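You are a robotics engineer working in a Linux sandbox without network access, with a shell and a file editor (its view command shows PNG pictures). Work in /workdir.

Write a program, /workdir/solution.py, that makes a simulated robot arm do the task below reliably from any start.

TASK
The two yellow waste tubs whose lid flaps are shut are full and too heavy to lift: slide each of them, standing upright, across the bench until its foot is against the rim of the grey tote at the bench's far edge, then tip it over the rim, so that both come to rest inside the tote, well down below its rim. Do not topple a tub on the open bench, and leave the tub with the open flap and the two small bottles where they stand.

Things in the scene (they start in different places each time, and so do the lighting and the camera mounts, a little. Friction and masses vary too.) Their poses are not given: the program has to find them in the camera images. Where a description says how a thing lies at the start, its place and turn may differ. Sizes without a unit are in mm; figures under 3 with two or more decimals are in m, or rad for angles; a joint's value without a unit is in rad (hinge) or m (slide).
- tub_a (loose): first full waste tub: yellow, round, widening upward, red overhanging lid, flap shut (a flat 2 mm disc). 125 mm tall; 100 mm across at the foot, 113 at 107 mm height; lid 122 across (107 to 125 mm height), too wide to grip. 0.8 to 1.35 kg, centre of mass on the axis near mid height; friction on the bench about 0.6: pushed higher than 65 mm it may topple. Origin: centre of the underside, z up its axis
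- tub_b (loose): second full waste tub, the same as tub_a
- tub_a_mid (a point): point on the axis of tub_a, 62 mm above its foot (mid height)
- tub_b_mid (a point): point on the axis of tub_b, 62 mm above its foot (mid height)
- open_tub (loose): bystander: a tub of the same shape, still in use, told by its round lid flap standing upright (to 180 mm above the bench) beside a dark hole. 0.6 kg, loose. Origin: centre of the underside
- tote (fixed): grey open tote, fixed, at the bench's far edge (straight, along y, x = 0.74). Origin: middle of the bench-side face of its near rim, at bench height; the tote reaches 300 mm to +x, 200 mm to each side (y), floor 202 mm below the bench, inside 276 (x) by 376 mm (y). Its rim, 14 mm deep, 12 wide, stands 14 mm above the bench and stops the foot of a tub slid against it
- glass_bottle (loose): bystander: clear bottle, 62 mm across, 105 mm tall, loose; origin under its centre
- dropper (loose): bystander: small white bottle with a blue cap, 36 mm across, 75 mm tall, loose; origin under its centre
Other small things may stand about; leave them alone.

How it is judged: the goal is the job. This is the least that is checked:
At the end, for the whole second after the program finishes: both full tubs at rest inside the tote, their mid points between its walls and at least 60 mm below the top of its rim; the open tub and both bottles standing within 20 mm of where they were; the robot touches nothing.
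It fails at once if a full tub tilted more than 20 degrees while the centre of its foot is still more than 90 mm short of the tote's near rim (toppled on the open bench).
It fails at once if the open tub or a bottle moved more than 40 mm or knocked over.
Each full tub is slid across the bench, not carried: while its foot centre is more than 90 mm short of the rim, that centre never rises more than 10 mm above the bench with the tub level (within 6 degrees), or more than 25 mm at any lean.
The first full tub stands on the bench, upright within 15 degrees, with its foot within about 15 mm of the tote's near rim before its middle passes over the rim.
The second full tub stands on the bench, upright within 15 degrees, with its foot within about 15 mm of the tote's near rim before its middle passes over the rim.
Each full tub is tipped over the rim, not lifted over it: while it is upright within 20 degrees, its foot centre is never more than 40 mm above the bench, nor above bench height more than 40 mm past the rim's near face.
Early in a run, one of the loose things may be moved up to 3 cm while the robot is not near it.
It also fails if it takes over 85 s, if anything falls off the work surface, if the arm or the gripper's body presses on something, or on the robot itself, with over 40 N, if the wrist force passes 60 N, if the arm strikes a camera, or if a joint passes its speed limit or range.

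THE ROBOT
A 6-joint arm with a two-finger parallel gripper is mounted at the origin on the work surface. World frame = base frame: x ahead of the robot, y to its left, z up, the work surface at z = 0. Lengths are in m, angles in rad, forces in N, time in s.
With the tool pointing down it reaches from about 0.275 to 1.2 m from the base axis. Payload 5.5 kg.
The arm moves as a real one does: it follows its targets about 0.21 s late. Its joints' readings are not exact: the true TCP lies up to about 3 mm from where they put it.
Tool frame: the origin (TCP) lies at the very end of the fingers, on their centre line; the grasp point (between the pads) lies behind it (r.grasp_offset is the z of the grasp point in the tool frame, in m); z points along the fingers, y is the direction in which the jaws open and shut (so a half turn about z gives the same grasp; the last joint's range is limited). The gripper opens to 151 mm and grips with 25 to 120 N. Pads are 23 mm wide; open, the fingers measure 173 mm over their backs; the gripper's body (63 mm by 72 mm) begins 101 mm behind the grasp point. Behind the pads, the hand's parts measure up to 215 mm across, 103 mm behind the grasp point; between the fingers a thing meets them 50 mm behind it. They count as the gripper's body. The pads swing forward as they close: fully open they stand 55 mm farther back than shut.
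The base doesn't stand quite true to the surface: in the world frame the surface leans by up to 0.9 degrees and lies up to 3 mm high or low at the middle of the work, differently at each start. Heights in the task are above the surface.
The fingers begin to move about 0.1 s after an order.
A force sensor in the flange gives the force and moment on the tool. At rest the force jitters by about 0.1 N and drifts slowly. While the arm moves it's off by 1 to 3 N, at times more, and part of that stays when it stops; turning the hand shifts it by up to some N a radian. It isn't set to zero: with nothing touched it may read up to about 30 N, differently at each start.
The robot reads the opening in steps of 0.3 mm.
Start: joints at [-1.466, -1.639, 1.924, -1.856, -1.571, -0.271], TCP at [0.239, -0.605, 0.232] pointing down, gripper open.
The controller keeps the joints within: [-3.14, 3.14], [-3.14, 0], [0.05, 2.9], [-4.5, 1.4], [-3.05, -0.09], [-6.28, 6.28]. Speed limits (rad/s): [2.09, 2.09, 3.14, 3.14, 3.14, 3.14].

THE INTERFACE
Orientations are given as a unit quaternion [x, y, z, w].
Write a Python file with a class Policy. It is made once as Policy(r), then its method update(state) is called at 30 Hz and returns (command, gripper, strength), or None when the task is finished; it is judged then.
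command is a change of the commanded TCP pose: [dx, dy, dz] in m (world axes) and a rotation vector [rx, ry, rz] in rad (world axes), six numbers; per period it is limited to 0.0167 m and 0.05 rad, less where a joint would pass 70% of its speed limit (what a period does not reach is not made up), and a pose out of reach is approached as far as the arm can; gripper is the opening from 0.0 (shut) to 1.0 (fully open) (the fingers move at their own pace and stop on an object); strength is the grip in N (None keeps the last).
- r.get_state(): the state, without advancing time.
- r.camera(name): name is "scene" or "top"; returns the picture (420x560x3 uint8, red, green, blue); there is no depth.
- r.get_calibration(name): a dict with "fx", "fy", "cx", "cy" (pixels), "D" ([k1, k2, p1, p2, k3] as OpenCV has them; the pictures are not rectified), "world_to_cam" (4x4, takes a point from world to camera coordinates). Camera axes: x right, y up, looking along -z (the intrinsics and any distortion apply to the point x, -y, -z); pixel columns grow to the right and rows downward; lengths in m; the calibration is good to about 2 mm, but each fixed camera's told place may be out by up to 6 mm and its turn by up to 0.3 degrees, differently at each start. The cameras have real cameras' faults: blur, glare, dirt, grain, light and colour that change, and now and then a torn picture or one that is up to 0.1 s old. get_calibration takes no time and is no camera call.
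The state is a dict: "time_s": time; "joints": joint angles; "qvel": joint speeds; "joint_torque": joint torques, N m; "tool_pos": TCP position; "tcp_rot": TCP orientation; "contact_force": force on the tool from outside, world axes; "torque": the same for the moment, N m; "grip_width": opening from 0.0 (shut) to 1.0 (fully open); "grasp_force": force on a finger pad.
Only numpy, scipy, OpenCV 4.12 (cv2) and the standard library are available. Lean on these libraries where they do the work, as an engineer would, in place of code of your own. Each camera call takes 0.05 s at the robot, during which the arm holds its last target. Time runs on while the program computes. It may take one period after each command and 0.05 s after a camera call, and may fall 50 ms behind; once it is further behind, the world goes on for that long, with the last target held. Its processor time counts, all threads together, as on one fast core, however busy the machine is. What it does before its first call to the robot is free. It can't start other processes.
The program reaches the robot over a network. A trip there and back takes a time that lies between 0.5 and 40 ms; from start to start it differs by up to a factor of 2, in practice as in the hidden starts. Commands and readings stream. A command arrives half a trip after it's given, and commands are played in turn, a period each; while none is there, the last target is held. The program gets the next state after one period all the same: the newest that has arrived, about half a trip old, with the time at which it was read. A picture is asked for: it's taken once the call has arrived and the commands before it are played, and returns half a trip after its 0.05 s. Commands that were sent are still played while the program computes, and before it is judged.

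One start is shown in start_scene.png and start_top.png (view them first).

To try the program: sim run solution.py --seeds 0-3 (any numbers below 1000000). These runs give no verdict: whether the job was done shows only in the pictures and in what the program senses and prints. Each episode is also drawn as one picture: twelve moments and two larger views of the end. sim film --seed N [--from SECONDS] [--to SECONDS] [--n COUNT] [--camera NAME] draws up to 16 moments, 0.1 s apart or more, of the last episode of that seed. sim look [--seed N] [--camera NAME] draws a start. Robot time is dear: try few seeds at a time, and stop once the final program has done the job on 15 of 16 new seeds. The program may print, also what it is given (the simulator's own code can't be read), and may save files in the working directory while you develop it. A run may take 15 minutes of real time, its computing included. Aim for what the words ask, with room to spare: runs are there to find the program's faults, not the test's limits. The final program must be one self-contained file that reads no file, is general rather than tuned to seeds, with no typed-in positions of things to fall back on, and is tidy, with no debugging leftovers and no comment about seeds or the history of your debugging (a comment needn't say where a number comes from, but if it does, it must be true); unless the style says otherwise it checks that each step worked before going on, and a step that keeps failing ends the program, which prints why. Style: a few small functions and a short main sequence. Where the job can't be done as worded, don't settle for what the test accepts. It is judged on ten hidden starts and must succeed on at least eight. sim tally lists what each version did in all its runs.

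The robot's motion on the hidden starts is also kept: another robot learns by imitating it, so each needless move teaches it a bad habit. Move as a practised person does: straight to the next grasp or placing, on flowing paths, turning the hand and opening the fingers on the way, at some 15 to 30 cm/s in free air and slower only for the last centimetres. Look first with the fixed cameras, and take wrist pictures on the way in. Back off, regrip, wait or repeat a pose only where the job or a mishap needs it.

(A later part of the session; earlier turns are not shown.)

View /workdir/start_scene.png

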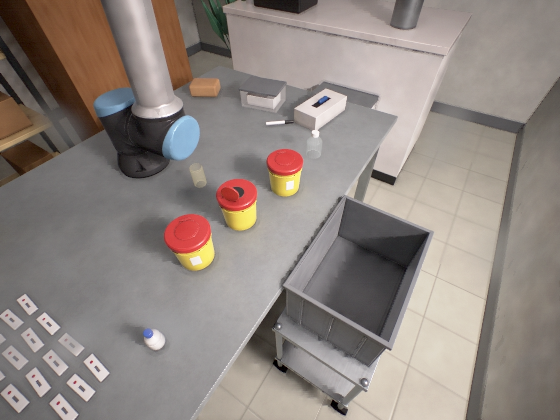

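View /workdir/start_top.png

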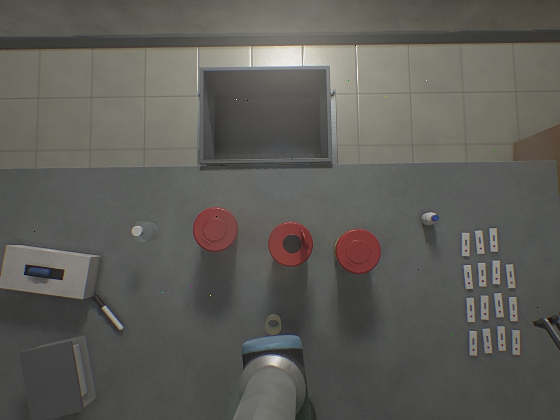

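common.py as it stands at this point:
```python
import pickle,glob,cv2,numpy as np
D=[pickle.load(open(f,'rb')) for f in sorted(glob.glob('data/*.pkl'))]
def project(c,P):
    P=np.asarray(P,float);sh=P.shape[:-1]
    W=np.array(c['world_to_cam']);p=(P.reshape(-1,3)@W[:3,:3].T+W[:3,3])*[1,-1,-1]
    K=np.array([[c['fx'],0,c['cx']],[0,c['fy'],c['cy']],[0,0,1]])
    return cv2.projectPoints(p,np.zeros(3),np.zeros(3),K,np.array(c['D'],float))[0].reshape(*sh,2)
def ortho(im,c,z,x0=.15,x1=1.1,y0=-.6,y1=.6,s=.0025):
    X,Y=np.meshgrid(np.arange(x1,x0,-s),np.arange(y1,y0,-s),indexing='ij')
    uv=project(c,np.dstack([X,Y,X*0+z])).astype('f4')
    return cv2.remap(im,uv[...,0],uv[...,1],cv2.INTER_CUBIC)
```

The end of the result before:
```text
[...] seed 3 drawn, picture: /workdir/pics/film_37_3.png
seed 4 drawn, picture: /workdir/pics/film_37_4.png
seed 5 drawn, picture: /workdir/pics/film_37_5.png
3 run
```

```bash
cd /workdir; cat > solution.py <<'E'
"""Slide the two full waste tubs to the tote's rim and tip them in.

The half-open fingers form a fork that cradles a tub low on its wall. The fork
steers the tub to the rim, then follows its wall up and over the rim.

A hand pose is (x, y, z, yaw, tilt): the place of the fork's nose, midway between
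the front edges of the fingertips, its heading, and its lean from the vertical.
"""
from collections import deque, namedtuple
from itertools import permutations, product

import cv2
import numpy as np
from scipy.spatial.transform import Rotation

# Scene
RIM_X, RIM_Z = 0.74, 0.014
TOTE_LENGTH, TOTE_INNER, TOTE_OUTER, TOTE_FLOOR = 0.30, 0.188, 0.20, -0.202
FOOT_R, FLARE, LID_R, LID_Z, TUB_H = 0.05, 0.0065 / 0.107, 0.061, 0.116, 0.125
FLAP_R, FLAP_H = 0.045, 0.18
BOTTLE_R, BOTTLE_H, DROPPER_R, DROPPER_H = 0.031, 0.105, 0.018, 0.075
STOP_X = RIM_X - FOOT_R - FLARE * RIM_Z    # axis of a tub that stands against the rim
MAX_SHIFT = 0.045                          # a thing seen this near to a known one is that one

# Hand
GAP, FULL_GAP, STRENGTH = 0.064, 0.151, 80.0
NOSE = np.array([0.0115, 0.0, -0.008])     # in the tool frame
PUSH_Z, TILT = 0.05, np.radians(18)
CRADLE = 0.037                             # nose to the axis of a cradled tub, measured at the rim
STANDOFF = 0.02                            # room behind the tub when the fork comes down
MAX_SKEW = np.radians(24)                  # between the fork's heading and the tub's course
# Slices through the hand: distance back from the fingertips, half width, half thickness
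HAND = np.array([[0.0, 0.044, 0.012], [0.04, 0.046, 0.014], [0.065, 0.065, 0.021],
                 [0.095, 0.056, 0.021], [0.135, 0.04, 0.025]])

# Motion
DT = 1 / 30
FREE_SPEED, DOWN_SPEED, TOUCH_SPEED, SLIDE_SPEED, SEAT_SPEED, TIP_SPEED = 0.30, 0.22, 0.08, 0.14, 0.05, 0.11
TURN_SPEED = 0.9
LOW_Z, HIGH_Z = TUB_H + 0.04, FLAP_H + 0.04
MAX_FORCE = 25.0
MAX_MISHAPS = 3

CELL = 0.002                               # size of a map cell

Lid = namedtuple("Lid", "xy score shut")
Post = namedtuple("Post", "xy radius height")
Slide = namedtuple("Slide", "cost xy yaw")


class Mishap(Exception):
    """A step did not work."""


def heading(yaw):
    return np.stack([np.cos(yaw), np.sin(yaw)], axis=-1)


def distance(a, b):
    return np.linalg.norm(a - b, axis=-1)


# ---------------------------------------------------------------- seeing

class Map:
    """A camera picture redrawn on a level plane: rows run along x, columns along y."""

    def __init__(self, picture, cal, z, x_range, y_range):
        self.xs, self.ys = np.arange(*x_range, CELL), np.arange(*y_range, CELL)
        to_camera = np.diag([1, -1, -1]) @ np.asarray(cal["world_to_cam"])[:3]
        to_world = [[0, CELL, self.xs[0]], [CELL, 0, self.ys[0]], [0, 0, z], [0, 0, 1]]
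        k = np.array([[cal["fx"], 0, cal["cx"]], [0, cal["fy"], cal["cy"]], [0, 0, 1]])
        u, v = cv2.initUndistortRectifyMap(k, np.asarray(cal["D"], float), np.linalg.inv(to_camera @ to_world),
                                           np.eye(3), (len(self.ys), len(self.xs)), cv2.CV_32FC1)
        rgb = cv2.remap(picture, u, v, cv2.INTER_LINEAR, borderMode=cv2.BORDER_REPLICATE)
        self.rgb = cv2.GaussianBlur(rgb.astype(np.float32), (0, 0), 1.0) + 1

    def place(self, col, row):
        return np.array([self.xs[0] + row * CELL, self.ys[0] + col * CELL])


def disc(radius):
    n = round(LID_R / CELL) + 6
    return (np.hypot(*np.mgrid[-n:n + 1, -n:n + 1]) * CELL <= radius).astype(np.float32)


def find_lids(picture, cal):
    """The lids of the tubs that stand on the bench: red rings of the right size."""
    view = Map(picture, cal, LID_Z, (0.3, RIM_X + 0.04), (-0.46, 0.46))
    r, g, b = cv2.split(view.rgb)
    red = ((r > 1.3 * np.maximum(g, b)) & (r - g > 2.5 * (g - b))).astype(np.float32)
    ring, around, hole = disc(LID_R) - disc(0.04), disc(LID_R + 0.01) - disc(LID_R), disc(0.022)
    score = cv2.filter2D(red, -1, ring / ring.sum() - 0.5 * around / around.sum())
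    middle = cv2.filter2D(red, -1, hole / hole.sum())
    lids = []
    while True:
        _, best, _, (col, row) = cv2.minMaxLoc(score)
        if best < 0.65:
            return lids
        lids.append(Lid(view.place(col, row), best, middle[row, col] > 0.6))
        cv2.circle(score, (col, row), round(1.7 * LID_R / CELL), 0, -1)


def find_small_things(picture, cal, lids):
    """Small white or blue things around the tubs: the dropper if blue, else taken for a bottle."""
    view = Map(picture, cal, BOTTLE_H, (0.32, RIM_X - 0.02), (-0.48, 0.48))
    r, _, b = cv2.split(view.rgb)
    white = view.rgb.min(axis=2)
    bench = cv2.medianBlur(np.clip(white, np.median(white), 255).astype(np.uint8), 61).astype(np.float32)
    bright = white - bench > np.minimum(0.35 * bench, 0.35 * (255 - bench))
    blue = b / r > 1.35 * np.median(b / r)
    mask = (bright | blue).astype(np.uint8)
    for lid in lids:
        col, row = np.round((lid.xy - view.place(0, 0))[::-1] / CELL)
        cv2.circle(mask, (int(col), int(row)), round(LID_R / CELL) + 1, 0, -1)
    mask = cv2.morphologyEx(mask, cv2.MORPH_OPEN, np.ones((3, 3), np.uint8))
    mask = cv2.morphologyEx(mask, cv2.MORPH_CLOSE, np.ones((5, 5), np.uint8))
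    _, labels, stats, centres = cv2.connectedComponentsWithStats(mask)
    eye = np.linalg.inv(cal["world_to_cam"])[:3, 3]
    area = stats[:, cv2.CC_STAT_AREA]
    posts = []
    for i in np.flatnonzero((area > 40) & (area < 1200)):
        cap = np.argwhere(blue & (labels == i))
        if len(cap) >= 10:
            ray = view.place(*cap.mean(axis=0)[::-1]) - eye[:2]
            posts.append(Post(eye[:2] + ray * (eye[2] - DROPPER_H) / (eye[2] - BOTTLE_H), DROPPER_R, DROPPER_H))
        else:
            posts.append(Post(view.place(*centres[i]), BOTTLE_R, BOTTLE_H))
    return posts


def find_tote(picture, cal):
    """The y of the tote's middle, from the edges of its two side rims."""
    view = Map(picture, cal, RIM_Z, (RIM_X + 0.02, RIM_X + TOTE_LENGTH - 0.02), (-0.4, 0.4))
    edges = np.abs(np.median(np.gradient(np.log(view.rgb.sum(axis=2)), axis=1), axis=0))
    middles = np.arange(-0.19, 0.19, 0.001)
    score = sum(np.sqrt(np.interp(middles + side * offset, view.ys, edges))
                for side in (-1, 1) for offset in (TOTE_INNER, TOTE_OUTER))
    return middles[score.argmax()]


def find_load(picture, cal, tote_y):
    """The places (x, y) in the tote that show a tub's yellow or red."""
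    view = Map(picture, cal, TOTE_FLOOR + LID_R, (RIM_X + 0.05, RIM_X + TOTE_LENGTH),
               (tote_y - TOTE_OUTER, tote_y + TOTE_OUTER))
    r, _, b = cv2.split(view.rgb)
    mask = cv2.morphologyEx((r - b > np.minimum(0.3 * r + 6, 45)).astype(np.uint8), cv2.MORPH_OPEN, np.ones((5, 5), np.uint8))
    return view.place(*np.nonzero(mask)[::-1]).T


class Bench:
    """What the top camera has shown of the tubs, the bystanders and the tote."""

    def __init__(self, r):
        self.r, self.cal = r, r.get_calibration("top")
        picture = self.steady_picture()
        lids = find_lids(picture, self.cal)
        self.full = [lid.xy for lid in lids if lid.shut]
        self.open = [lid.xy for lid in lids if not lid.shut]
        self.small = find_small_things(picture, self.cal, lids)
        self.tote_y = find_tote(picture, self.cal)
        self.load = find_load(picture, self.cal, self.tote_y)

    def steady_picture(self):
        """The median of three pictures, proof against a torn one."""
        a, b, c = (self.r.camera("top") for _ in range(3))
        return np.maximum(np.minimum(a, b), np.minimum(np.maximum(a, b), c))

    def bystanders(self):
        return self.small + [Post(xy, *size) for xy in self.open for size in ((LID_R, TUB_H), (FLAP_R, FLAP_H))]

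    def glance(self):
        """Follow the things that are in clear view; True if one of them has moved."""
        picture = self.r.camera("top")
        lids = find_lids(picture, self.cal)
        self.load = find_load(picture, self.cal, self.tote_y)
        moved = False
        for lid, xy in product(lids, self.full + self.open):
            if lid.score > 0.85 and 0.005 < distance(lid.xy, xy) < MAX_SHIFT:
                xy[:], moved = lid.xy, True
        for post in find_small_things(picture, self.cal, lids):
            shift = min((distance(post.xy, known.xy) for known in self.small if known.radius == post.radius), default=0)
            if 0.008 < shift < MAX_SHIFT:
                self.small.append(post)
                moved = True
        return moved


# ---------------------------------------------------------------- planning

def clearance(xy, yaw, posts):
    """For each course, the least room between the posts and the tub or the hand behind it."""
    cos, sin = np.cos(yaw), np.sin(yaw)
    back = np.full(xy.shape[1], CRADLE + NOSE[0])
    back[0] += STANDOFF
    room = np.full(yaw.shape, 0.05)
    for post in posts:
        dx, dy = post.xy[0] - xy[..., 0], post.xy[1] - xy[..., 1]
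        span = np.hypot(dx, dy)
        if span.min() > 0.18 + post.radius:
            continue
        tub_r = LID_R if post.height > 0.1 else FOOT_R + FLARE * post.height
        room[:, 1:] = np.minimum(room, span - tub_r - post.radius)[:, 1:]
        along, across = dx * cos + dy * sin + back, np.abs(dy * cos - dx * sin)
        for up, width, thickness in HAND:
            level = np.hypot(np.maximum(np.abs(along + up * np.sin(TILT)) - thickness, 0),
                             np.maximum(across - width, 0)) - post.radius
            above = PUSH_Z + up * np.cos(TILT) - (thickness + NOSE[0]) * np.sin(TILT) - post.height
            room = np.minimum(room, np.maximum(level, above) if above > 0 else level)
    return room


SHAPES = np.array(list(product(np.radians([-50, -25, 0, 25]), (0.3, 0.8, 1.3), (-1, 0, 1), (0, 0.5, 1)))).T


def plan_slide(start, goal_y, posts):
    """The best of a family of Bezier courses from start to the rim at goal_y, with the fork's yaw along it."""
    goal = np.array([STOP_X - 0.008, goal_y])
    dx, dy = goal - start
    chord, bearing, side = np.hypot(dx, dy), np.arctan2(dy, max(dx, 1e-3)), np.copysign(1, dy)
    turn, ending, first_skew, last_skew = SHAPES
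    first, last = bearing + side * turn, np.clip(ending * bearing, -2 * MAX_SKEW, 2 * MAX_SKEW)
    p1 = (start + 0.35 * chord * heading(first))[:, None]
    p2 = (goal - 0.3 * min(chord, 2 * abs(dx)) * heading(last))[:, None]
    s = np.linspace(0, 1, 13)[:, None]
    xy = (1 - s) ** 3 * start + 3 * s * (1 - s) ** 2 * p1 + 3 * s ** 2 * (1 - s) * p2 + s ** 3 * goal
    tangent = (1 - s) ** 2 * (p1 - start) + 2 * s * (1 - s) * (p2 - p1) + s ** 2 * (goal - p2)
    course = np.arctan2(tangent[..., 1], tangent[..., 0])
    last_yaw = side * last_skew * MAX_SKEW
    yaw = np.outer(first + first_skew * MAX_SKEW, 1 - s ** 2) + np.outer(last_yaw, s ** 2)
    yaw = np.clip(yaw, course - MAX_SKEW, course + MAX_SKEW)
    room = clearance(xy, yaw, posts)
    cost = (distance(xy[:, 1:], xy[:, :-1]).sum(axis=1)
            + 0.04 * np.abs(np.diff(yaw, axis=1)).sum(axis=1)
            + 0.2 * ((yaw - course) ** 2).mean(axis=1) + 0.4 * yaw[:, -1] ** 2
            + 600 * (np.maximum(0.03 - room, 0) ** 2).max(axis=1)
            + 100 * np.maximum(xy[..., 0] - max(goal[0], start[0]), 0).max(axis=1))
    best = cost.argmin()
    return Slide(cost[best], xy[best], yaw[best])


def plan_next(bench, landed):
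    """The tub to take next and its slide, such that the two tubs drop well apart and don't pile up."""
    offsets = np.array([-0.125, -0.1, -0.07, -0.035, 0.035, 0.07, 0.1, 0.125])
    ys = bench.tote_y + offsets
    near_wall = 100 * np.maximum(np.abs(offsets) - 0.1, 0) ** 2
    jobs = []
    for order in permutations(range(len(bench.full))):
        options = []
        for n, i in enumerate(order):
            posts = bench.bystanders() + [Post(bench.full[j], LID_R, TUB_H) for j in order[n + 1:]]
            options.append([plan_slide(bench.full[i], y, posts) for y in ys])
        for pick in product(range(len(ys)), repeat=len(order)):
            drops = landed + [ys[k] for k in pick]
            cost = (sum(slides[k].cost + near_wall[k] for slides, k in zip(options, pick))
                    + 40 * max(0.2 - abs(drops[0] - drops[-1]), 0) ** 2
                    + 0.1 * bench.full[order[0]][1])    # the arm comes from the right
            jobs.append((cost, order[0], options[0][pick[0]]))
    return min(jobs, key=lambda job: job[0])[1:]


def fork_pose(xy, yaw, back=0.0, z=PUSH_Z, tilt=TILT):
    """The hand pose that cradles a tub at xy, or stands `back` behind that."""
    return np.array([*(xy - (CRADLE + back) * heading(yaw)), z, yaw, tilt])


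def tipping_arc(y, first_yaw):
    """Poses that turn a tub about the rim. The fingers creep up its wall: a level push would jam it."""
    poses = []
    for share in np.linspace(0, 1, 16):
        pose = fork_pose(np.array([STOP_X, y]), np.interp(share, [0.15, 0.65], [first_yaw, 0]),
                         z=PUSH_Z + 0.024 * np.sin(share * np.pi / 2))
        pivot = np.array([RIM_X, y, RIM_Z])
        pose[:3] = pivot + Rotation.from_euler("y", 62 * share, degrees=True).apply(pose[:3] - pivot)
        poses.append(pose)
    return poses


def travel_height(start, goal, bench):
    """High enough to pass over the tubs, and over the open flap if it is on the way."""
    way = np.linspace(start[:2], goal[:2], 30)
    return HIGH_Z if any(distance(way, xy).min() < FLAP_R + 0.09 for xy in bench.open) else LOW_Z


# ---------------------------------------------------------------- moving

class Arm:
    """Turns hand poses into commands; a running mean rounds the corners and the changes of speed."""

    def __init__(self, state):
        self.state = state
        self.tcp, self.rotation = np.array(state["tool_pos"]), Rotation.from_quat(state["tcp_rot"])
        self.stop()
        self.home = self.pose

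    def stop(self):
        """Drop the motion under way and aim for where the hand is."""
        rotation = Rotation.from_quat(self.state["tcp_rot"])
        yaw, pitch, _ = rotation.as_euler("ZYX")
        self.pose = np.array([*(self.state["tool_pos"] + rotation.apply(NOSE)), yaw, -pitch])
        self.recent = deque([self.pose] * 9, maxlen=9)
        self.spare = 0.0

    def step(self):
        self.recent.append(self.pose)
        mean = np.mean(self.recent, axis=0)
        rotation = Rotation.from_euler("ZYX", [mean[3], -mean[4], np.pi])
        shift, turn = mean[:3] - rotation.apply(NOSE) - self.tcp, (rotation * self.rotation.inv()).as_rotvec()
        shift /= max(1, np.linalg.norm(shift) / 0.013)
        turn /= max(1, np.linalg.norm(turn) / 0.04)
        self.tcp, self.rotation = self.tcp + shift, Rotation.from_rotvec(turn) * self.rotation
        return np.r_[shift, turn]

    def move(self, poses, speed):
        for goal in poses:
            start, change = self.pose, goal - self.pose
            duration = max(np.linalg.norm(change[:3]) / speed, np.linalg.norm(change[3:]) / TURN_SPEED, 1e-6)
            t = DT - self.spare
            while t <= duration:
                self.pose = start + change * t / duration
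                yield self.step()
                t += DT
            self.pose, self.spare = goal, duration - (t - DT)

    def rise(self, z, back=0.0):
        x, y, _, yaw, tilt = self.pose
        yield from self.move([np.array([*((x, y) - back * heading(yaw)), z, yaw, tilt])], FREE_SPEED)

    def hold(self, seconds):
        for _ in range(round(seconds / DT)):
            yield self.step()

    def guarded(self, motion):
        """Play a motion, but stop it if the hand meets a hard resistance."""
        rest = np.array(self.state["contact_force"])
        for command in motion:
            yield command
            if distance(self.state["contact_force"], rest) > MAX_FORCE:
                self.stop()
                raise Mishap("the hand met something that does not give")


# ---------------------------------------------------------------- the job

def approach(arm, bench, slide):
    """Bring the fork over the place behind the tub."""
    above = fork_pose(slide.xy[0], slide.yaw[0], back=0.045, tilt=0.6 * TILT)
    above[2] = travel_height(arm.pose, above, bench)
    if arm.pose[2] < above[2]:
        yield from arm.rise(above[2], back=0.02)
    yield from arm.move([above], FREE_SPEED)


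def slide_and_tip(arm, slide):
    """Come down behind the tub, slide it against the rim and tip it over."""
    start, yaw, goal_y = slide.xy[0], slide.yaw[0], slide.xy[-1, 1]
    yield from arm.move([fork_pose(start, yaw, 0.037, LID_Z, 0.8 * TILT), fork_pose(start, yaw, STANDOFF)], DOWN_SPEED)
    yield from arm.move([fork_pose(start, yaw)], TOUCH_SPEED)
    course = list(map(fork_pose, slide.xy, slide.yaw))
    arc = tipping_arc(goal_y, slide.yaw[-1])
    yield from arm.move(course[:-1], SLIDE_SPEED)
    yield from arm.move([course[-1], arc[0]], SEAT_SPEED)
    if distance(start, slide.xy[-1]) > 0.05 and arm.state["grasp_force"] < 0.2:
        raise Mishap("the tub is not in the fork")
    yield from arm.move(arc, TIP_SPEED)


def wait_for_rest(arm, bench):
    """Wait until the load in the tote has stopped rolling."""
    middles = []
    for _ in range(30):
        yield from arm.hold(0.3)
        bench.glance()
        middles.append(bench.load.mean(axis=0) if len(bench.load) else np.zeros(2))
        if len(middles) >= 3 and np.ptp(middles[-3:], axis=0).max() < 0.001:
            return
    print("The tubs in the tote still seem to move.")


def check_drop(bench, cells_before):
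    if (len(bench.load) - cells_before) * CELL ** 2 < 0.003:
        raise Mishap("the tipped tub did not show up in the tote")


def clear_bench(arm, bench):
    """Put the full tubs into the tote, one after the other."""
    landed = [bench.load[:, 1].mean()] if len(bench.full) == 1 else []
    cells_before = None
    while bench.full:
        index, slide = plan_next(bench, landed)
        yield from approach(arm, bench, slide)
        changed = bench.glance()
        if changed:
            bench.glance()    # the first picture may have been torn
        if cells_before is not None:
            check_drop(bench, cells_before)
            changed |= abs(bench.load[:, 1].mean() - slide.xy[-1, 1]) < 0.14
            landed = [bench.load[:, 1].mean()]
        if changed:
            index, slide = plan_next(bench, landed)
            yield from approach(arm, bench, slide)
        yield from arm.guarded(slide_and_tip(arm, slide))
        del bench.full[index]
        landed, cells_before = [slide.xy[-1, 1]], len(bench.load)
    yield from arm.rise(LOW_Z, back=0.04)
    yield from wait_for_rest(arm, bench)
    check_drop(bench, cells_before)


def survey(r):
    """Look at the bench and make sure that every tub is accounted for."""
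    bench = Bench(r)
    in_tote = len(bench.load) * CELL ** 2
    expected = 2 if in_tote < 0.003 else 1 if in_tote < 0.017 else 0
    if len(bench.open) != 1 or len(bench.full) != expected:
        raise Mishap(f"{len(bench.full)} shut and {len(bench.open)} open tubs stand on the bench, not {expected} and 1")
    return bench


def job(r, arm):
    for _ in range(MAX_MISHAPS):
        try:
            bench = survey(r)
            if bench.full:
                yield from clear_bench(arm, bench)
            print("Both full tubs are in the tote.")
            return
        except Mishap as mishap:
            print(f"Mishap: {mishap}.")
        if distance(arm.pose, arm.home) > 0.01:    # get out of the camera's view
            yield from arm.rise(arm.pose[2] + 0.01, back=0.02)
            yield from arm.rise(HIGH_Z, back=0.01)
            yield from arm.move([arm.home], FREE_SPEED)
        yield from arm.hold(0.5)
    print(f"Giving up after {MAX_MISHAPS} mishaps.")


class Policy:
    def __init__(self, r):
        self.arm = Arm(r.get_state())
        self.commands = job(r, self.arm)

    def update(self, state):
        self.arm.state = state
        command = next(self.commands, None)
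        return None if command is None else (command, GAP / FULL_GAP, STRENGTH)
E
cat > t2.py <<'E'
from common import *
import solution as S,time,sys
class R:
  def __init__(s,d): s.d=d;s.k=0
  def get_calibration(s,n): return s.d[n][1]
  def camera(s,n): s.k+=1;return s.d[n][0][s.k%3]
o=[]
for k,d in enumerate(D):
  b=S.survey(R(d));img=ortho(d['top'][0][0],d['top'][1],.1,.3,.85,-.5,.5,.002)[...,::-1].copy()
  px=lambda p:(int(round((.5-p[1])/.002)),int(round((.85-p[0])/.002)))
  print(k,[round(l.score,2) for l in S.find_lids(d['top'][0][0],d['top'][1])],[b.glance() for _ in range(3)],len(b.small),len(b.load),end=' ')
  landed=[]
  while b.full:
    t=time.process_time();i,sl=S.plan_next(b,landed);t=time.process_time()-t
    del b.full[i];landed=[sl.xy[-1,1]]
    room=S.clearance(sl.xy[None],sl.yaw[None],b.bystanders()+[S.Post(p,.061,.125) for p in b.full]).min()
    print('| off %.3f room %.3f yaw %d..%d t %.2f'%(landed[0]-b.tote_y,room,*np.degrees(sl.yaw[[0,-1]]),t),end=' ')
    cv2.polylines(img,[np.array([px(p) for p in sl.xy])],0,(0,255,0),2)
    for j in(0,6,9,12):
      u,v=S.heading(sl.yaw[j]),S.heading(sl.yaw[j]+np.pi/2);c=sl.xy[j]-u*.068
      cv2.polylines(img,[np.array([px(c+a*.021*u+e*.065*v) for a,e in((1,1),(1,-1),(-1,-1),(-1,1))])],1,(255,255,0),1)
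    cv2.circle(img,px(sl.xy[-1]),30,(0,255,0))
  for p in b.small: cv2.circle(img,px(p.xy),int(p.radius/.002),(0,255,255))
  print();o.append(img)
cv2.imwrite('m.png',np.vstack([np.hstack(o[k:k+4]) for k in range(0,20,4)]))
E
python3 t2.py
```

View /workdir/m.png

```text
0 [0.96, 0.94, 0.93] [False, False, False] 3 0 | off -0.035 room 0.027 yaw -38..-24 t 0.02 | off 0.125 room 0.041 yaw -53..0 t 0.01 
1 [0.97, 0.96, 0.95] [False, False, False] 2 0 | off -0.035 room 0.036 yaw -17..0 t 0.02 | off 0.125 room 0.050 yaw -42..0 t 0.00 
2 [0.96, 0.96, 0.96] [False, False, False] 2 0 | off -0.125 room 0.003 yaw 39..24 t 0.02 | off 0.125 room 0.021 yaw 2..-13 t 0.01 
3 [0.96, 0.95, 0.95] [False, False, False] 2 0 | off -0.125 room 0.041 yaw 17..8 t 0.02 | off 0.070 room 0.023 yaw 22..12 t 0.00 
4 [0.96, 0.96, 0.96] [False, False, False] 2 0 | off -0.100 room 0.024 yaw 43..12 t 0.02 | off 0.125 room 0.020 yaw -50..-24 t 0.01 
5 [0.96, 0.95, 0.95] [False, False, False] 3 0 | off 0.070 room 0.029 yaw 44..0 t 0.02 | off -0.100 room 0.031 yaw 28..0 t 0.00 
6 [0.95, 0.94, 0.94] [False, False, False] 2 0 | off -0.035 room 0.023 yaw -7..-12 t 0.02 | off 0.125 room 0.049 yaw -46..0 t 0.00 
7 [0.94, 0.94, 0.93] [False, False, False] 2 0 | off -0.070 room 0.027 yaw 5..0 t 0.02 | off 0.100 room 0.050 yaw -6..0 t 0.00 
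8 [0.97, 0.96, 0.96] [False, False, False] 3 0 | off -0.100 room 0.050 yaw 34..0 t 0.02 | off 0.100 room 0.027 yaw 9..12 t 0.00 
9 [0.97, 0.96, 0.95] [False, False, False] 2 0 | off -0.100 room 0.030 yaw -31..-12 t 0.02 | off 0.100 room 0.041 yaw -50..0 t 0.00 
10 [0.95, 0.94, 0.94] [False, False, False] 2 0 | off -0.100 room 0.050 yaw -7..0 t 0.01 | off 0.100 room 0.050 yaw -17..0 t 0.00 
11 [0.96, 0.95, 0.95] [False, False, False] 4 0 | off -0.125 room -0.021 yaw 35..0 t 0.03 | off 0.100 room 0.034 yaw -24..0 t 0.01 
12 [0.96, 0.96, 0.95] [False, False, False] 2 0 | off -0.125 room 0.012 yaw 52..24 t 0.03 | off 0.100 room 0.038 yaw -25..0 t 0.01 
13 [0.97, 0.95, 0.94] [False, False, False] 3 0 | off 0.035 room 0.023 yaw 24..12 t 0.02 | off -0.125 room 0.050 yaw 31..0 t 0.00 
14 [0.95, 0.95, 0.94] [False, False, False] 2 0 | off -0.035 room 0.029 yaw -41..0 t 0.02 | off 0.125 room 0.039 yaw -54..0 t 0.00 
15 [0.96, 0.95, 0.94] [False, False, False] 3 0 | off -0.125 room 0.034 yaw 56..12 t 0.02 | off 0.070 room 0.035 yaw 28..0 t 0.00 
16 [0.96, 0.95, 0.94] [False, False, False] 3 0 | off -0.100 room 0.007 yaw 85..12 t 0.03 | off 0.125 room 0.030 yaw -45..-24 t 0.01 
17 [0.96, 0.95, 0.93] [False, False, False] 2 0 | off -0.100 room 0.022 yaw 24..12 t 0.02 | off 0.125 room 0.023 yaw -54..-12 t 0.01 
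18 [0.96, 0.96, 0.96] [False, False, False] 3 0 | off -0.100 room 0.007 yaw 79..0 t 0.02 | off 0.125 room 0.017 yaw -8..-21 t 0.01 
19 [0.96, 0.96, 0.95] [False, False, False] 3 0 | off -0.100 room 0.032 yaw 49..12 t 0.02 | off 0.100 room 0.031 yaw -43..0 t 0.01
```

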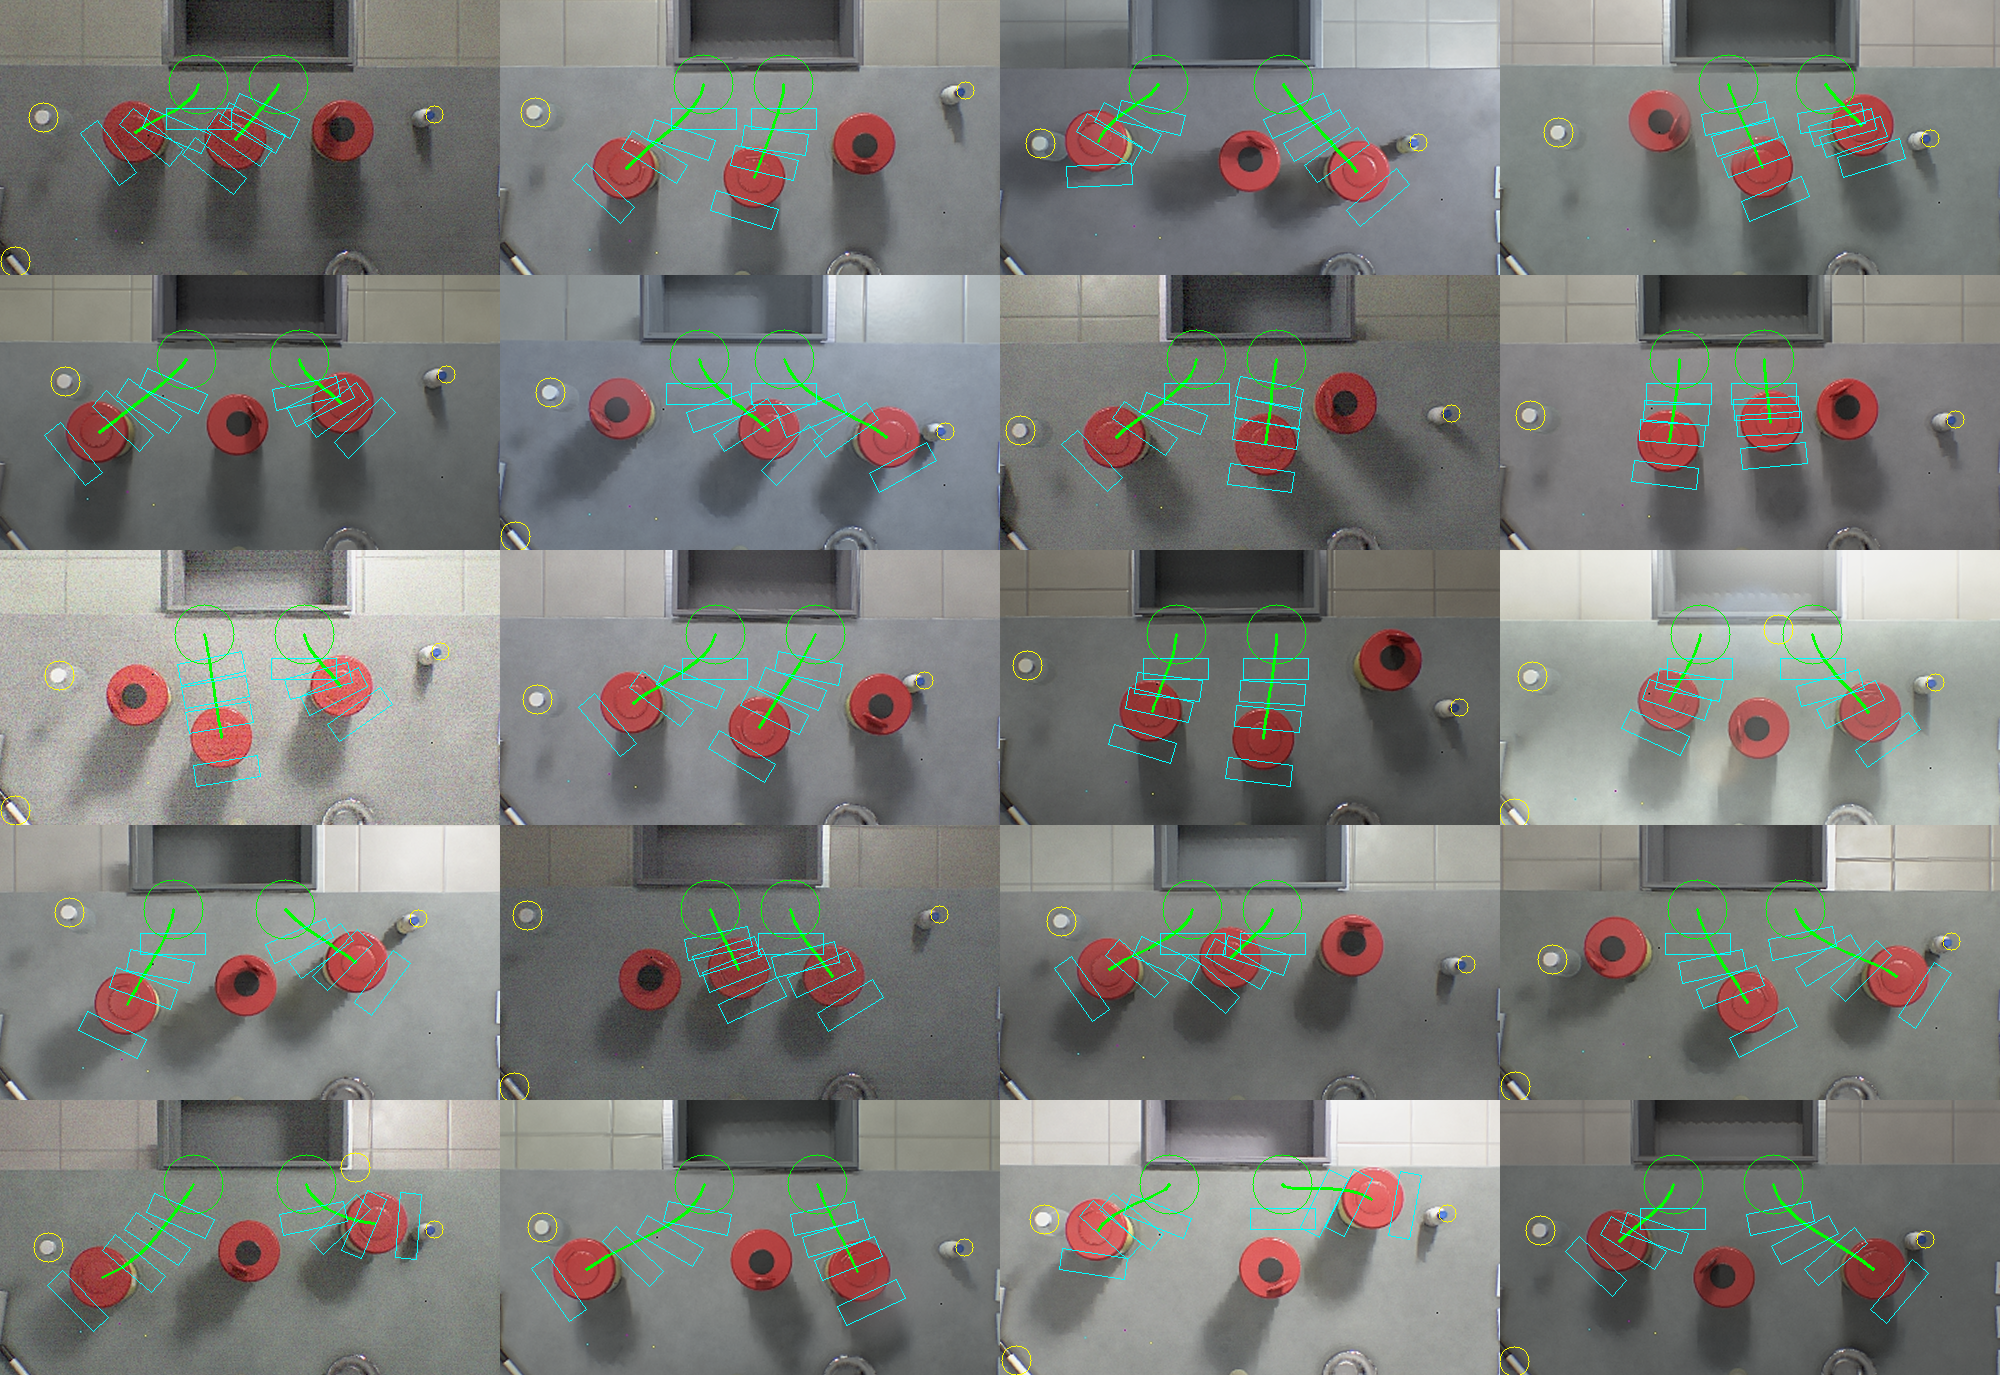

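```bash
cd /workdir; python3 - <<'E'
s=open('solution.py').read()
s=s.replace("""    area = stats[:, cv2.CC_STAT_AREA]
    posts = []
    for i in np.flatnonzero((area > 40) & (area < 1200)):
""","""    _, first_row, _, rows, area = stats.T
    posts = []
    for i in np.flatnonzero((area > 40) & (area < 1200) & (first_row + rows < len(view.xs))):
""")
s=s.replace("(0.3, 0.8, 1.3), (-1, 0, 1), (0, 0.5, 1))","(0.3, 0.9, 1.6), (0.25, 0.55), (-1, 0, 1), (0, 0.5, 1))")
s=s.replace("turn, ending, first_skew","turn, ending, tail, first_skew")
s=s.replace("(goal - 0.3 * min(chord, 2 * abs(dx)) * heading(last))","(goal - tail[:, None] * min(chord, 2 * abs(dx)) * heading(last))")
s=s.replace("""    room = clearance(xy, yaw, posts)
""","""    squeeze = np.maximum(0.03 - clearance(xy, yaw, posts), 0) ** 2
""").replace("600 * (np.maximum(0.03 - room, 0) ** 2).max(axis=1)","400 * (squeeze.max(axis=1) + squeeze.mean(axis=1))")
s=s.replace("For each course, the least room","At each step of each course, the room")
open('solution.py','w').write(s)
E
python3 t2.py
cat > tail.py <<'E'

import pickle as _pk,time as _t
_P=Policy;_pn=plan_next;_gl=Bench.glance;_LOG={'st':[],'pics':[],'plans':[]}
def _now(): return _LOG['st'][-1][0]['time_s'] if _LOG['st'] else 0
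def plan_next(b,l):
    i,s=_pn(b,l)
    room=clearance(s.xy[None],s.yaw[None],b.bystanders()+[Post(p,.061,.125) for k,p in enumerate(b.full) if k!=i]).min()
    print('%.1f plan'%_now(),b.full[i].round(3),'off %.3f room %.3f yaw %d..%d'%(s.xy[-1,1]-b.tote_y,room,*np.degrees(s.yaw[[0,-1]])),'landed',np.round(np.array(l)-b.tote_y,3))
    _LOG['plans'].append((_now(),s));_LOG['tote']=b.tote_y
    return i,s
def _g(b):
    old=np.array(b.full+b.open);n=len(b.small)
    m=_gl(b)
    if m: print('%.1f moved'%_now(),(np.array(b.full+b.open)-old).round(3).tolist(),[p.xy.round(3) for p in b.small[n:]])
    if b.full: print('%.1f glance'%_now(),[(*l.xy.round(3).tolist(),round(l.score,2)) for l in find_lids(_LOG['pics'][-1][1],b.cal)],'load',round(len(b.load)*CELL**2,4))
    return m
Bench.glance=_g
class _R:
    def __init__(s,r): s.r=r
    def __getattr__(s,n): return getattr(s.r,n)
    def camera(s,n):
        im=s.r.camera(n);_LOG['pics'].append((_now(),im));return im
class Policy(_P):
    def __init__(s,r):
        super().__init__(_R(r));_LOG['cal']=r.get_calibration('top');s.r=r
    def update(s,st):
        _LOG['st'].append((st,s.arm.tcp))
        c=super().update(st)
        if c is None:
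            def things(im):
                L=find_lids(im,_LOG['cal']);return [l.xy for l in L if not l.shut]+[p.xy for p in find_small_things(im,_LOG['cal'],L) if p.xy[0]>.45]
            a=np.array(things(_LOG['pics'][3][1]))
            print('bystander shift mm',[int(1e3*distance(a,p).min()) for p in things(_LOG['pics'][-1][1])],'pad max',round(max(x[0]['grasp_force'] for x in _LOG['st']),1))
            name='/workdir/logs/%d.pkl'%_t.time_ns();print(name);_pk.dump(_LOG,open(name,'wb'))
        return c
E
mkdir -p logs; cat solution.py tail.py > dev.py; sim run dev.py --seeds 1-4
```

```text
0 [0.96, 0.94, 0.93] [False, False, False] 3 0 | off -0.035 room 0.027 yaw -38..-24 t 0.04 | off 0.125 room 0.041 yaw -53..0 t 0.01 
1 [0.97, 0.96, 0.95] [False, False, False] 2 0 | off -0.070 room 0.028 yaw -26..-19 t 0.03 | off 0.100 room 0.050 yaw -47..0 t 0.01 
2 [0.96, 0.96, 0.96] [False, False, False] 2 0 | off -0.125 room 0.003 yaw 39..24 t 0.05 | off 0.100 room 0.021 yaw -3..-23 t 0.01 
3 [0.96, 0.95, 0.95] [False, False, False] 2 0 | off -0.125 room 0.025 yaw 41..0 t 0.05 | off 0.070 room 0.023 yaw 22..12 t 0.01 
4 [0.96, 0.96, 0.96] [False, False, False] 2 0 | off -0.100 room 0.029 yaw 43..15 t 0.05 | off 0.125 room 0.020 yaw -50..-24 t 0.01 
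5 [0.96, 0.95, 0.95] [False, False, False] 3 0 | off 0.070 room 0.029 yaw 44..0 t 0.05 | off -0.100 room 0.031 yaw 28..0 t 0.01 
6 [0.95, 0.94, 0.94] [False, False, False] 2 0 | off -0.035 room 0.025 yaw -7..-12 t 0.05 | off 0.125 room 0.049 yaw -46..0 t 0.01 
7 [0.94, 0.94, 0.93] [False, False, False] 2 0 | off -0.070 room 0.029 yaw 5..0 t 0.04 | off 0.100 room 0.050 yaw -6..0 t 0.01 
8 [0.97, 0.96, 0.96] [False, False, False] 3 0 | off -0.100 room 0.050 yaw 34..0 t 0.04 | off 0.100 room 0.028 yaw 9..12 t 0.01 
9 [0.97, 0.96, 0.95] [False, False, False] 2 0 | off -0.100 room 0.030 yaw -31..-12 t 0.04 | off 0.100 room 0.041 yaw -50..0 t 0.01 
10 [0.95, 0.94, 0.94] [False, False, False] 2 0 | off -0.100 room 0.050 yaw -7..0 t 0.02 | off 0.100 room 0.050 yaw -17..0 t 0.00 
11 [0.96, 0.95, 0.95] [False, False, False] 4 0 | off -0.125 room -0.021 yaw 35..8 t 0.04 | off 0.100 room 0.036 yaw -24..0 t 0.01 
12 [0.96, 0.96, 0.95] [False, False, False] 2 0 | off -0.125 room 0.012 yaw 52..24 t 0.04 | off 0.100 room 0.038 yaw -25..0 t 0.01 
13 [0.97, 0.95, 0.94] [False, False, False] 3 0 | off 0.035 room 0.028 yaw 24..15 t 0.03 | off -0.125 room 0.050 yaw 31..0 t 0.01 
14 [0.95, 0.95, 0.94] [False, False, False] 2 0 | off -0.035 room 0.029 yaw -41..0 t 0.03 | off 0.125 room 0.039 yaw -54..0 t 0.01 
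15 [0.96, 0.95, 0.94] [False, False, False] 3 0 | off -0.125 room 0.028 yaw 56..0 t 0.03 | off 0.070 room 0.035 yaw 28..0 t 0.01 
16 [0.96, 0.95, 0.94] [False, False, False] 2 0 | off -0.125 room 0.027 yaw 31..12 t 0.04 | off 0.125 room 0.030 yaw -45..-24 t 0.01 
17 [0.96, 0.95, 0.93] [False, False, False] 2 0 | off -0.100 room 0.026 yaw 24..15 t 0.04 | off 0.125 room 0.023 yaw -54..-12 t 0.01 
18 [0.96, 0.96, 0.96] [False, False, False] 3 0 | off -0.100 room 0.007 yaw 79..0 t 0.04 | off 0.100 room 0.017 yaw -12..-24 t 0.01 
19 [0.96, 0.96, 0.95] [False, False, False] 3 0 | off -0.100 room 0.032 yaw 49..12 t 0.04 | off 0.100 room 0.032 yaw -43..0 t 0.01 
seed 1: ran (31.64 s)
  peaks (forces smoothed over 0.04 s; joint_speed as a share of its limit): {'wrist_N': 48.59, 'joint_speed': 0.35}
  printed:
    0.0 plan [ 0.508 -0.212] off -0.125 room 0.003 yaw 39..24 landed []
    2.3 glance [(0.508, -0.212, 0.96), (0.568, 0.304, 0.96), (0.528, 0.002, 0.96)] load 0.0
    Mishap: the hand met something that does not give.
    9.2 plan [ 0.69  -0.062] off -0.125 room 0.008 yaw -102..-24 landed []
    12.0 glance [(0.568, 0.304, 0.97)] load 0.0003
    Mishap: the hand met something that does not give.
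    20.0 plan [ 0.688 -0.082] off -0.125 room 0.005 yaw 111..1 landed []
    23.7 glance [(0.522, 0.0, 0.98), (0.568, 0.304, 0.97), (0.69, -0.082, 0.95)] load 0.0015
    Mishap: the hand met something that does not give.
    Giving up after 3 mishaps.
    bystander shift mm [6, 147, 0, 143] pad max 23.0
    /workdir/logs/1799221617370091159.pkl
seed 2: ran (32.07 s)
  peaks (forces smoothed over 0.04 s; joint_speed as a share of its limit): {'wrist_N': 31.97, 'joint_speed': 0.38}
  printed:
    0.0 plan [0.572 0.03 ] off -0.035 room 0.027 yaw -38..-24 landed []
    2.6 moved [[0.0, 0.0], [0.01, 0.028], [0.0, 0.0]] []
    2.6 glance [(0.588, -0.182, 0.95), (0.572, 0.03, 0.95), (0.596, 0.258, 0.94)] load 0.0
    2.6 glance [(0.588, -0.182, 0.96), (0.596, 0.258, 0.94), (0.572, 0.03, 0.93)] load 0.0
    2.6 plan [0.572 0.03 ] off -0.035 room 0.027 yaw -38..-24 landed []
    Mishap: the hand met something that does not give.
    8.8 plan [ 0.694 -0.056] off 0.125 room 0.023 yaw 114..2 landed []
    12.6 glance [(0.588, -0.182, 0.95), (0.596, 0.258, 0.93), (0.694, -0.056, 0.92)] load 0.0029
    Mishap: the tub is not in the fork.
    20.1 plan [0.692 0.11 ] off -0.035 room 0.023 yaw -114..-24 landed []
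    23.4 glance [(0.588, -0.182, 0.96)] load 0.0
    Mishap: the hand met something that does not give.
    Giving up after 3 mishaps.
    bystander shift mm [0, 114, 0] pad max 15.6
    /workdir/logs/1799221615770785981.pkl
seed 3: ran (24.43 s)
  peaks (forces smoothed over 0.04 s; joint_speed as a share of its limit): {'wrist_N': 48.58, 'joint_speed': 0.5}
  printed:
    0.0 plan [ 0.496 -0.008] off -0.070 room 0.028 yaw -26..-19 landed []
    2.4 glance [(0.496, -0.008, 0.97), (0.562, -0.224, 0.96), (0.514, 0.248, 0.95)] load 0.0
    6.3 plan [0.514 0.248] off 0.100 room 0.050 yaw -47..0 landed [-0.07]
    8.1 glance [(0.562, -0.224, 0.96)] load 0.0149
    Mishap: the hand met something that does not give.
    12.8 plan [0.512 0.24 ] off 0.100 room 0.050 yaw -45..0 landed [-0.122]
    16.1 glance [(0.562, -0.224, 0.97), (0.512, 0.24, 0.91)] load 0.0149
    Both full tubs are in the tote.
    bystander shift mm [0, 0, 0] pad max 38.3
    /workdir/logs/1799221615709821394.pkl
seed 4: ran (28.42 s)
  peaks (forces smoothed over 0.04 s; joint_speed as a share of its limit): {'wrist_N': 49.17, 'joint_speed': 0.36}
  printed:
    0.0 plan [ 0.594 -0.182] off -0.100 room 0.029 yaw 43..15 landed []
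    2.4 glance [(0.55, 0.026, 0.96), (0.594, -0.182, 0.96), (0.536, 0.302, 0.96)] load 0.0
    Mishap: the hand met something that does not give.
    8.2 plan [ 0.69  -0.098] off -0.125 room 0.022 yaw -111..-2 landed []
    11.0 glance [(0.536, 0.302, 0.96)] load 0.0
    Mishap: the hand met something that does not give.
    17.6 plan [ 0.69  -0.142] off -0.100 room 0.024 yaw 88..12 landed []
    20.8 glance [(0.55, 0.026, 0.96), (0.536, 0.302, 0.96), (0.69, -0.142, 0.93)] load 0.0011
    Mishap: the hand met something that does not give.
    Giving up after 3 mishaps.
    bystander shift mm [0, 0] pad max 25.0
    /workdir/logs/1799221614062543220.pkl
seed 1 drawn, picture: /workdir/pics/film_41_1.png
seed 2 drawn, picture: /workdir/pics/film_41_2.png
seed 3 drawn, picture: /workdir/pics/film_41_3.png
seed 4 drawn, picture: /workdir/pics/film_41_4.png
4 run
```

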